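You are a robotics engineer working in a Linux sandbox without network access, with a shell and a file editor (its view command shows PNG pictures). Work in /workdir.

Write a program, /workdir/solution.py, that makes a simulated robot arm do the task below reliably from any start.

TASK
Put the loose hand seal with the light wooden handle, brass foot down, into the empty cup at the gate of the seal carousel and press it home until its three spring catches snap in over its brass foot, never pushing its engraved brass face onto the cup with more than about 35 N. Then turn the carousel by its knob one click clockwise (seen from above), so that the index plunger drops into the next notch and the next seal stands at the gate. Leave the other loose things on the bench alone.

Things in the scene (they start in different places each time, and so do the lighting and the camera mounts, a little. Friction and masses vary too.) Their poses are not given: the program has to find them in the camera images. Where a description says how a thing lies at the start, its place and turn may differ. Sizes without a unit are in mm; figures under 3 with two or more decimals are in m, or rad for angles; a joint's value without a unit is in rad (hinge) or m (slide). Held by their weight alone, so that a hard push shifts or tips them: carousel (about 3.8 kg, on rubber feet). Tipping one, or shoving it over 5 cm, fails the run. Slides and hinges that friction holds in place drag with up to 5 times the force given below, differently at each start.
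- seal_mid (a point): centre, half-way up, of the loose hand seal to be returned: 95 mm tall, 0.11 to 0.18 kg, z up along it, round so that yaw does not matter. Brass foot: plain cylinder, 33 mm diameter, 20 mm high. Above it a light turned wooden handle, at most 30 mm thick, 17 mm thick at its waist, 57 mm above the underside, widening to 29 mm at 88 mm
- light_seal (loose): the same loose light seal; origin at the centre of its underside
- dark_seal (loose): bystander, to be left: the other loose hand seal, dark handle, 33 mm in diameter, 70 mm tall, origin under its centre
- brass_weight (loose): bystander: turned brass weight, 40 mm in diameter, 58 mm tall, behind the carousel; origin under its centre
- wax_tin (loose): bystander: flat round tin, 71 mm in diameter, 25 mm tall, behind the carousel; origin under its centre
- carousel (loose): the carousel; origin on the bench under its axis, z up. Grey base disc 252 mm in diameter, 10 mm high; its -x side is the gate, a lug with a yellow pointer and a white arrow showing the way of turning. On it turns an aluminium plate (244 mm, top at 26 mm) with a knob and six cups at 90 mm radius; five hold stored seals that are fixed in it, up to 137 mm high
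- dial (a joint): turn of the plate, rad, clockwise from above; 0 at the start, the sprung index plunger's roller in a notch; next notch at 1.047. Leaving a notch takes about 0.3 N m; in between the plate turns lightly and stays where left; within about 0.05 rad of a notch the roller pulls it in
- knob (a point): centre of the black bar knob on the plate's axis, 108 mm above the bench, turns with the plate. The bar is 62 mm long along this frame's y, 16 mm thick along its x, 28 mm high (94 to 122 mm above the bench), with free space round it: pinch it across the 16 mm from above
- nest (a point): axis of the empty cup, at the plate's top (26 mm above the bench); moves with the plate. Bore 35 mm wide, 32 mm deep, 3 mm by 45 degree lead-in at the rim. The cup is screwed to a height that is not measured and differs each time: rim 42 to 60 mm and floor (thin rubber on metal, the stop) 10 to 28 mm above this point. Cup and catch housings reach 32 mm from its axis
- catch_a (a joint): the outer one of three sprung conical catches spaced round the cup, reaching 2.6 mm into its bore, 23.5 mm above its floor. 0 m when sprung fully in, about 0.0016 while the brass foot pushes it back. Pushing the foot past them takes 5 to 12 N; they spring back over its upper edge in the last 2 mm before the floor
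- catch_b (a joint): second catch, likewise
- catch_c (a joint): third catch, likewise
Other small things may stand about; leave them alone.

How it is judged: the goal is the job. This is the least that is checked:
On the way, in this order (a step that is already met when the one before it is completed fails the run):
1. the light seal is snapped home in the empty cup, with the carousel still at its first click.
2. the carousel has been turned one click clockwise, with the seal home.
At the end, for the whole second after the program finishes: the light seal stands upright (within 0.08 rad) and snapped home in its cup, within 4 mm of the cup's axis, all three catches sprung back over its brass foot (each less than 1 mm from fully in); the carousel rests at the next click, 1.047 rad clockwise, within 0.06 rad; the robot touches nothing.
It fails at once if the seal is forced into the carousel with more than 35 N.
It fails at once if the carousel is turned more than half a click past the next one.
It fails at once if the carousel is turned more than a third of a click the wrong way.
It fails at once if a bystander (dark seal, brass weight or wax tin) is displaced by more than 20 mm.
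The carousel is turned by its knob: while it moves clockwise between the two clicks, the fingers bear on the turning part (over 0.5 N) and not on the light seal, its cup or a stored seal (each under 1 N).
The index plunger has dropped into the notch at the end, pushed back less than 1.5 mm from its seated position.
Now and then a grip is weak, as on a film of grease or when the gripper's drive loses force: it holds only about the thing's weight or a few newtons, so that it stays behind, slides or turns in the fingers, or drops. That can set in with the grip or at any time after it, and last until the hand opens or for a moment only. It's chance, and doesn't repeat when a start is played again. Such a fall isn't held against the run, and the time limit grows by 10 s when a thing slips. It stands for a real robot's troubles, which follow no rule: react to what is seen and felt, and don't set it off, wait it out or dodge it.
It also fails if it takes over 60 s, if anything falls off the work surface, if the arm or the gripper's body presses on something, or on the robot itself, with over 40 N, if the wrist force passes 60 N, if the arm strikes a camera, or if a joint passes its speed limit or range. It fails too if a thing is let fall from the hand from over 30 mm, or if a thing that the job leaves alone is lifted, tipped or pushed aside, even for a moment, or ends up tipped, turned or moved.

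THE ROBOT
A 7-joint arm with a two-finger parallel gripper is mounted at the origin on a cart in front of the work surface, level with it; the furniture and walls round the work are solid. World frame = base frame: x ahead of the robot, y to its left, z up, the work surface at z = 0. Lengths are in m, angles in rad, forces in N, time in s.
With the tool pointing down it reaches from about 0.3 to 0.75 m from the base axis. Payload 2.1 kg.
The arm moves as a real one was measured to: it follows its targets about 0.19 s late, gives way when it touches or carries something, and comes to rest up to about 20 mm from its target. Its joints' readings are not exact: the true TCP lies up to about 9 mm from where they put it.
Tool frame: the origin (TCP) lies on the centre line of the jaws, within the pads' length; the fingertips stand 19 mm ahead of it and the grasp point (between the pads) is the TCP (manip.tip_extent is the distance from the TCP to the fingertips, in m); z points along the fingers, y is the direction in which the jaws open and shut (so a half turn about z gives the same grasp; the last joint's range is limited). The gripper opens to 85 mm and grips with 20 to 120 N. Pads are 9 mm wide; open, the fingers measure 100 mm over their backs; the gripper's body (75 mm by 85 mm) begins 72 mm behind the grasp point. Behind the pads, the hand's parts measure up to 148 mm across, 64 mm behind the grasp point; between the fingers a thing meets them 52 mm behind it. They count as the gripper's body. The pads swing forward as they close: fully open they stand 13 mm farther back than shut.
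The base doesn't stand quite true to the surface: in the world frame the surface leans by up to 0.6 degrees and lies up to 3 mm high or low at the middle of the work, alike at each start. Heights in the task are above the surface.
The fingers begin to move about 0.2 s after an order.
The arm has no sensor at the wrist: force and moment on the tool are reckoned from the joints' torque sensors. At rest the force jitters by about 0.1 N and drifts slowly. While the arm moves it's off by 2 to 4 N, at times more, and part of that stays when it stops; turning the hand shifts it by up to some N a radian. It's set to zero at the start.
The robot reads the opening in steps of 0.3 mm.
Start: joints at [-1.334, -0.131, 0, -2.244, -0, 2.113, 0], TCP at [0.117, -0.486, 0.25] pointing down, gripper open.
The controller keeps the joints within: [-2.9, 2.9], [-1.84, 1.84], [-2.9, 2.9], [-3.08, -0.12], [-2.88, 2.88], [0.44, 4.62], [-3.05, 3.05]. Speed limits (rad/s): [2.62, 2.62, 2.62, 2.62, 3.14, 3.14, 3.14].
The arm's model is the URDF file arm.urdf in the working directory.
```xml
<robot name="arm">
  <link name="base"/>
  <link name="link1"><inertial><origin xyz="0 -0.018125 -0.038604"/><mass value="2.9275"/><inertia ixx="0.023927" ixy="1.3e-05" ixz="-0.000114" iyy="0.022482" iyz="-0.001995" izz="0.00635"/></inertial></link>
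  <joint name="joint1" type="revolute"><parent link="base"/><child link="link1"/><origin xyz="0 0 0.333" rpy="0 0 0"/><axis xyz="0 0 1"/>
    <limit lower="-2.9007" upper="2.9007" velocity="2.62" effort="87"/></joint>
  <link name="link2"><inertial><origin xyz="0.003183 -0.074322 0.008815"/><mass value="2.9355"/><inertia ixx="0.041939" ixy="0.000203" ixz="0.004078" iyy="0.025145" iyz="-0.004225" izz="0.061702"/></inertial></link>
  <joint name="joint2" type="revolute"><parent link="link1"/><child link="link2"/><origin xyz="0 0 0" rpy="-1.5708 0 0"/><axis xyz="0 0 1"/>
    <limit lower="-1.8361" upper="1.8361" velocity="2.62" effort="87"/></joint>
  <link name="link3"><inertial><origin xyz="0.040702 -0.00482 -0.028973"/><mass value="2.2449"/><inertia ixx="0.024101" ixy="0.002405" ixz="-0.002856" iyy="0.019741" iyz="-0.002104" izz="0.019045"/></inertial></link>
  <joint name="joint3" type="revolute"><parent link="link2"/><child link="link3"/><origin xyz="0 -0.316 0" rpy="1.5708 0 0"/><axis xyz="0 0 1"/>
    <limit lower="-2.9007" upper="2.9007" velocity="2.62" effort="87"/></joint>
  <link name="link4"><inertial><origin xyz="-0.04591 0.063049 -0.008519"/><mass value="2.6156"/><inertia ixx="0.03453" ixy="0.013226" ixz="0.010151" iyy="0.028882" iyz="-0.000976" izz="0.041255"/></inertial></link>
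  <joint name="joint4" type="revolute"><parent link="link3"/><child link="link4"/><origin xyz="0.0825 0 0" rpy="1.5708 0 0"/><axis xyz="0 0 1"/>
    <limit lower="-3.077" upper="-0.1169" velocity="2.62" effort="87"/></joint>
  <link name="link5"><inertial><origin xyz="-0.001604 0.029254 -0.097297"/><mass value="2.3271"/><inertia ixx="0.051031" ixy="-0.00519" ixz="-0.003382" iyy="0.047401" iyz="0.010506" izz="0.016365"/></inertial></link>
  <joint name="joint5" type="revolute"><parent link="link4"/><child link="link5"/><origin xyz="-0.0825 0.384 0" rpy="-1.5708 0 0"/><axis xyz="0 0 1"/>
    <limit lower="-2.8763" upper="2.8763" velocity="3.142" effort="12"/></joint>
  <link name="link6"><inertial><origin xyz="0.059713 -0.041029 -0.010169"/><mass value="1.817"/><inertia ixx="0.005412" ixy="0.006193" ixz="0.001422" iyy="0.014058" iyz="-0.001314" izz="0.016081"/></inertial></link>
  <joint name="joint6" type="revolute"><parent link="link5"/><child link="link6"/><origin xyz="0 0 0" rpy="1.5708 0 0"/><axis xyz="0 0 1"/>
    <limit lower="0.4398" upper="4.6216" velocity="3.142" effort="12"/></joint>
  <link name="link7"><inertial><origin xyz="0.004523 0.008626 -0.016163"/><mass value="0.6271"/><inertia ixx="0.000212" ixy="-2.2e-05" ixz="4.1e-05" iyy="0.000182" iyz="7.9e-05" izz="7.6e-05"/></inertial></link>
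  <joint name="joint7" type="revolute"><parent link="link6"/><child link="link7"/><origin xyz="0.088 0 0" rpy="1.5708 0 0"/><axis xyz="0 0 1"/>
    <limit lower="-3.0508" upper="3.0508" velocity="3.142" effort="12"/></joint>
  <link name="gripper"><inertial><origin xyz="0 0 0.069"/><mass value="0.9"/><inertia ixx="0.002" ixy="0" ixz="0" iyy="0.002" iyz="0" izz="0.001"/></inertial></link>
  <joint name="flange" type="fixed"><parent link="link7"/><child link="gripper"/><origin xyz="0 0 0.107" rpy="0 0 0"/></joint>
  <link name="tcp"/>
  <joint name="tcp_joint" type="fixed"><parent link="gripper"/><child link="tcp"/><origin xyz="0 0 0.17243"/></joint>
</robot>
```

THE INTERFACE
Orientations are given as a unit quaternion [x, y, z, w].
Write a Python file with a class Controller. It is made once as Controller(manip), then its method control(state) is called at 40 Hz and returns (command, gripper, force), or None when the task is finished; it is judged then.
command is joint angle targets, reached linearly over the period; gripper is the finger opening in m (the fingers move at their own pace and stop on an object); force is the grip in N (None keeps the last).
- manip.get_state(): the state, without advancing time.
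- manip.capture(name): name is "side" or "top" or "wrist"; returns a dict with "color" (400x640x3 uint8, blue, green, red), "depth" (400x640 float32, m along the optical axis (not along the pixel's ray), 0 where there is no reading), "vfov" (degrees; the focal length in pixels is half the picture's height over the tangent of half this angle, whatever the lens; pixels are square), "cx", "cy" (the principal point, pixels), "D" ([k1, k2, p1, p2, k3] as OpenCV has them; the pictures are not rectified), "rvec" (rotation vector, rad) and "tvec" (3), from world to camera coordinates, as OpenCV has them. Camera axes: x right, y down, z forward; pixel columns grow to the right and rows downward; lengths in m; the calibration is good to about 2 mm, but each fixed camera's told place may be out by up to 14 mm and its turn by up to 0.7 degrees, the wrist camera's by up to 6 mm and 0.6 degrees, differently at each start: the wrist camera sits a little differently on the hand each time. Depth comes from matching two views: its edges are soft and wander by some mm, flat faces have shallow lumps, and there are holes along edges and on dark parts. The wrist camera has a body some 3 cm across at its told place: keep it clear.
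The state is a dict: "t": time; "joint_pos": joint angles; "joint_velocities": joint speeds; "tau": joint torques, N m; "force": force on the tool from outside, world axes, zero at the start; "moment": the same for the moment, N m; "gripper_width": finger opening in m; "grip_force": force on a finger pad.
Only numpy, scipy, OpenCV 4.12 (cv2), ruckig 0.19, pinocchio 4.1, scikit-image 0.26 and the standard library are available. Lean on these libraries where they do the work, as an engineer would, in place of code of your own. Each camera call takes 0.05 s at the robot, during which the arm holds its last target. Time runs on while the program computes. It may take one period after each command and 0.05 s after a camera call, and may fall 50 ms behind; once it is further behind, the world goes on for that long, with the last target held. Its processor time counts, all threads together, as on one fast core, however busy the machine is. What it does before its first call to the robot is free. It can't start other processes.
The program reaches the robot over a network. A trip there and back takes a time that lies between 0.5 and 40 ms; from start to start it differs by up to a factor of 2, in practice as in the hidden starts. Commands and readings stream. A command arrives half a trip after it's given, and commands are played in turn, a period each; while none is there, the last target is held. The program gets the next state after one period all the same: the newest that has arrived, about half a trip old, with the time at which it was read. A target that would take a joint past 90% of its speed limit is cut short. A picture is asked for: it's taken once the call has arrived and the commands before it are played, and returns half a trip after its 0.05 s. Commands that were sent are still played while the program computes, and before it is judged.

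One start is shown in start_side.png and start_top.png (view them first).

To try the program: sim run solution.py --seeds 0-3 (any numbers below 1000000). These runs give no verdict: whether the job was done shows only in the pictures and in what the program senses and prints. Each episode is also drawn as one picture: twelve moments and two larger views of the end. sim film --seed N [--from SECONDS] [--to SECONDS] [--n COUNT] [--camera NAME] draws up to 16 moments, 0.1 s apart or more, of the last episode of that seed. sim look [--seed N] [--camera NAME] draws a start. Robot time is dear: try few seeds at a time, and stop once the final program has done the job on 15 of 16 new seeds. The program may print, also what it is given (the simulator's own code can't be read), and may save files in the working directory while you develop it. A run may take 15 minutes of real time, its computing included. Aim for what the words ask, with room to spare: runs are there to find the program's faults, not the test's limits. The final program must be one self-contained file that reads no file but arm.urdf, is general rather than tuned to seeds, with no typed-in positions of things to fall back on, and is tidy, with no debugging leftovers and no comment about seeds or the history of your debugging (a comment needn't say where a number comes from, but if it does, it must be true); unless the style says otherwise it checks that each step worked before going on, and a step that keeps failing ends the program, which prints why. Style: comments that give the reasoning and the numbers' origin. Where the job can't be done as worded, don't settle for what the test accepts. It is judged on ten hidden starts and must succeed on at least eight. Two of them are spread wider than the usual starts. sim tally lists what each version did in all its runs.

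View /workdir/start_side.png

View /workdir/start_top.png

```bash
cd /workdir; ls -la; sim --help; sim run --help; sim look --help; sim film --help; nproc; python --version
```

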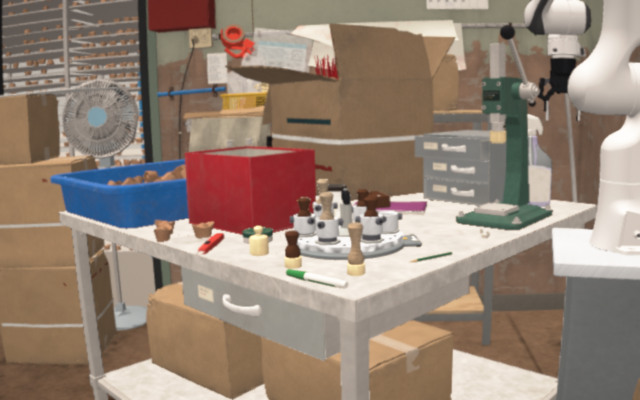

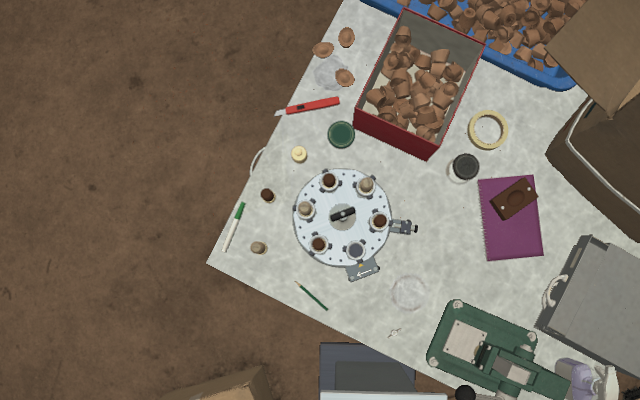

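```text
total 652
drwxr-xr-x  3 agent agent   4096 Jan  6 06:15 .
drwxr-xr-x 23 root  root    4096 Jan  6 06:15 ..
-rw-r--r--  1 agent agent   3549 Jan  1  1970 arm.urdf
drwxr-xr-x  2 agent agent   4096 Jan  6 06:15 pics
-rw-r--r--  1 agent agent 297763 Jan  1  1970 start_side.png
-rw-r--r--  1 agent agent 349611 Jan  1  1970 start_top.png
usage: sim [-h] {run,look,film,tally} ...

positional arguments:
  {run,look,film,tally}

options:
  -h, --help            show this help message and exit
usage: sim run [-h] [--seeds SEEDS] [--film] program

positional arguments:
  program

options:
  -h, --help     show this help message and exit
  --seeds SEEDS
  --film
usage: sim look [-h] [--seed SEED] [--camera CAMERA]

options:
  -h, --help       show this help message and exit
  --seed SEED
  --camera CAMERA
usage: sim film [-h] [--seed SEED] [--from START] [--to STOP] [--n N]
                [--camera CAMERA]

options:
  -h, --help       show this help message and exit
  --seed SEED
  --from START
  --to STOP
  --n N
  --camera CAMERA
4
Python 3.13.15
```

```bash
cd /workdir; for s in 1 2 3; do sim look --seed $s --camera top; done; sim look --seed 1 --camera wrist; sim look --seed 1 --camera side; ls pics; sim tally; python -c "import matplotlib; print('mpl')"; pip list 2>/dev/null
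```

```text
picture: /workdir/pics/look_1.png
picture: /workdir/pics/look_2.png
picture: /workdir/pics/look_3.png
picture: /workdir/pics/look_4.png
picture: /workdir/pics/look_5.png
look_1.png
look_2.png
look_3.png
look_4.png
look_5.png
no runs yet
Traceback (most recent call last):
  File "<string>", line 1, in <module>
    import matplotlib; print('mpl')
    ^^^^^^^^^^^^^^^^^
ModuleNotFoundError: No module named 'matplotlib'
```

View /workdir/pics/look_1.png

View /workdir/pics/look_2.png

View /workdir/pics/look_3.png

View /workdir/pics/look_4.png

View /workdir/pics/look_5.png

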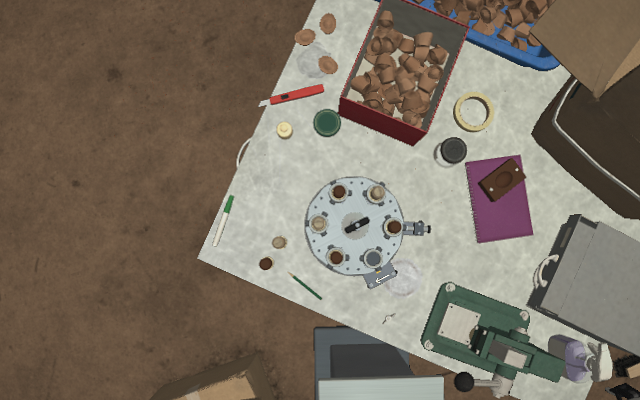

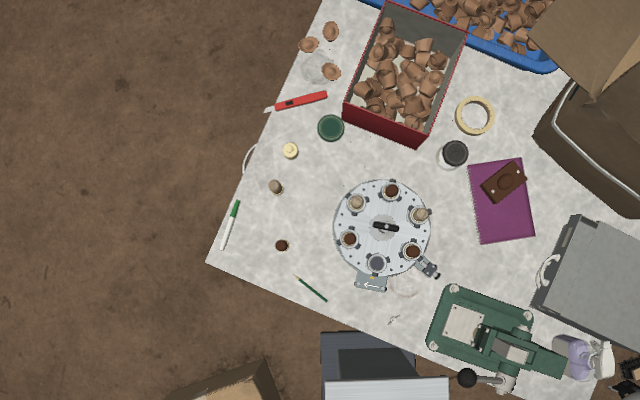

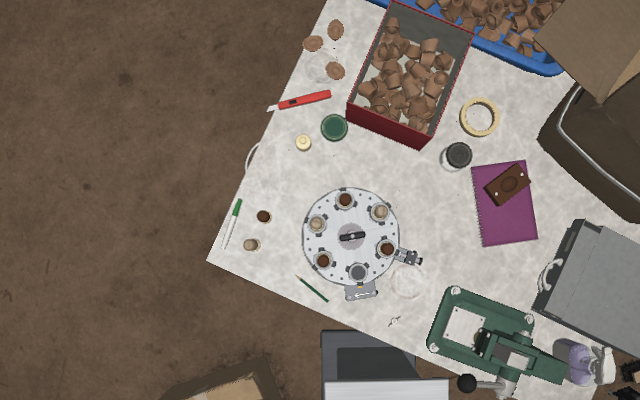

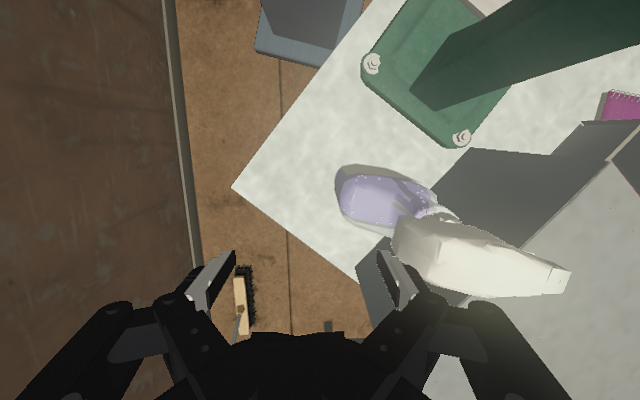

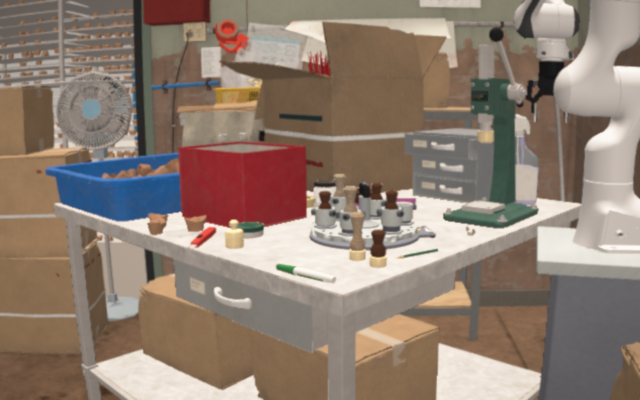

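```bash
cd /workdir; mkdir -p dev; cat > dev/dump.py <<'E'
import pickle, numpy as np, os, time
class Controller:
    def __init__(s, m):
        s.m=m
        d={n:m.capture(n) for n in ("top","side","wrist")}
        d['state']=m.get_state()
        print([a for a in dir(m) if not a.startswith('_')], m.tip_extent)
        for n in ("top","side","wrist"): print(n,{k:v for k,v in d[n].items() if k not in('color','depth')})
        print(d['state'])
        pickle.dump(d,open('/workdir/dev/d_%d.pkl'%(time.time()*10),'wb'))
    def control(s,st): return None
E
sim run dev/dump.py --seeds 0-1; ls dev
```

```text
seed 0: ran (1.55 s)
  peaks (forces smoothed over 0.04 s; joint_speed as a share of its limit): {'wrist_N': 0.06, 'joint_speed': 0.0}
  printed:
    ['PlanningError', 'capture', 'get_state', 'tip_extent'] 0.019
    top {'vfov': 39.779144744990276, 'cx': 324.8372053822592, 'cy': 202.79581522629502, 'D': array([-0.13351455,  0.        ,  0.        ,  0.        ,  0.        ]), 'rvec': array([ 2.17692084, -2.18309783,  0.09787831]), 'tvec': array([0.16125767, 0.62879992, 1.3526942 ])}
    side {'vfov': 36.211359119865165, 'cx': 329.39373249334534, 'cy': 205.64196375000822, 'D': array([-0.22661272,  0.        ,  0.        ,  0.        ,  0.        ]), 'rvec': array([ 0.37050347, -2.20435154,  1.863435  ]), 'tvec': array([0.61415976, 0.0790879 , 1.26911822])}
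    wrist {'vfov': 70.23471228531507, 'cx': 316.2475858794868, 'cy': 201.77391159750204, 'D': array([-0.04088559,  0.        ,  0.        ,  0.        ,  0.        ]), 'rvec': array([-2.85869566, -0.33816501, -0.04468417]), 'tvec': array([-0.00186285, -0.51556363,  0.27625546])}
    {'t': 0.2333, 'joint_pos': array([-1.33398765e+00, -1.27941172e-01,  2.64962745e-07, -2.24320778e+00,
           -6.45223494e-08,  2.11274260e+00, -8.50326413e-06]), 'joint_velocities': array([ 0.00183366,  0.0010108 , -0.00131651,  0.00140618,  0.00316752,
           -0.00152442,  0.00257617]), 'tau': array([ -0.05534737, -26.96674177,  -0.19321972,  23.29294925,
             0.68834555,   2.41660858,  -0.07445002]), 'force': array([-0.04240077, -0.05838993, -0.06035088]), 'moment': array([-0.00812562, -0.00196506, -0.00514805]), 'grip_force': 0.0, 'gripper_width': 0.085424}
seed 1: ran (1.52 s)
  peaks (forces smoothed over 0.04 s; joint_speed as a share of its limit): {'wrist_N': 0.06, 'joint_speed': 0.0}
  printed:
    ['PlanningError', 'capture', 'get_state', 'tip_extent'] 0.019
    top {'vfov': 39.779144744990276, 'cx': 324.8372053822592, 'cy': 202.79581522629502, 'D': array([-0.13351455,  0.        ,  0.        ,  0.        ,  0.        ]), 'rvec': array([ 2.17141577, -2.21284805,  0.07175543]), 'tvec': array([0.16280452, 0.58306551, 1.35710185])}
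    side {'vfov': 36.211359119865165, 'cx': 329.39373249334534, 'cy': 205.64196375000822, 'D': array([-0.22661272,  0.        ,  0.        ,  0.        ,  0.        ]), 'rvec': array([ 0.35752921, -2.23667216,  1.85864346]), 'tvec': array([0.60475273, 0.08162727, 1.28611573])}
    wrist {'vfov': 70.23471228531507, 'cx': 316.2475858794868, 'cy': 201.77391159750204, 'D': array([-0.04088559,  0.        ,  0.        ,  0.        ,  0.        ]), 'rvec': array([-2.85869577, -0.33816488, -0.04468441]), 'tvec': array([-0.00186198, -0.51556537,  0.27626286])}
    {'t': 0.2167, 'joint_pos': array([-1.33398976e+00, -1.27944200e-01, -6.07276847e-06, -2.24320817e+00,
            7.57506765e-06,  2.11274621e+00,  1.88643583e-06]), 'joint_velocities': array([ 0.0027736 ,  0.00222611,  0.00026159,  0.00051779, -0.00452525,
           -0.00069318,  0.00193644]), 'tau': array([ -0.06391372, -26.98630498,  -0.2102069 ,  23.3212942 ,
             0.67750041,   2.41032788,  -0.07280931]), 'force': array([-0.0155423 ,  0.05209346,  0.08932532]), 'moment': array([ 0.00486491,  0.00737439, -0.00848241]), 'grip_force': 0.0, 'gripper_width': 0.085424}
2 run
d_17992162374.pkl
d_17992162416.pkl
dump.py
```

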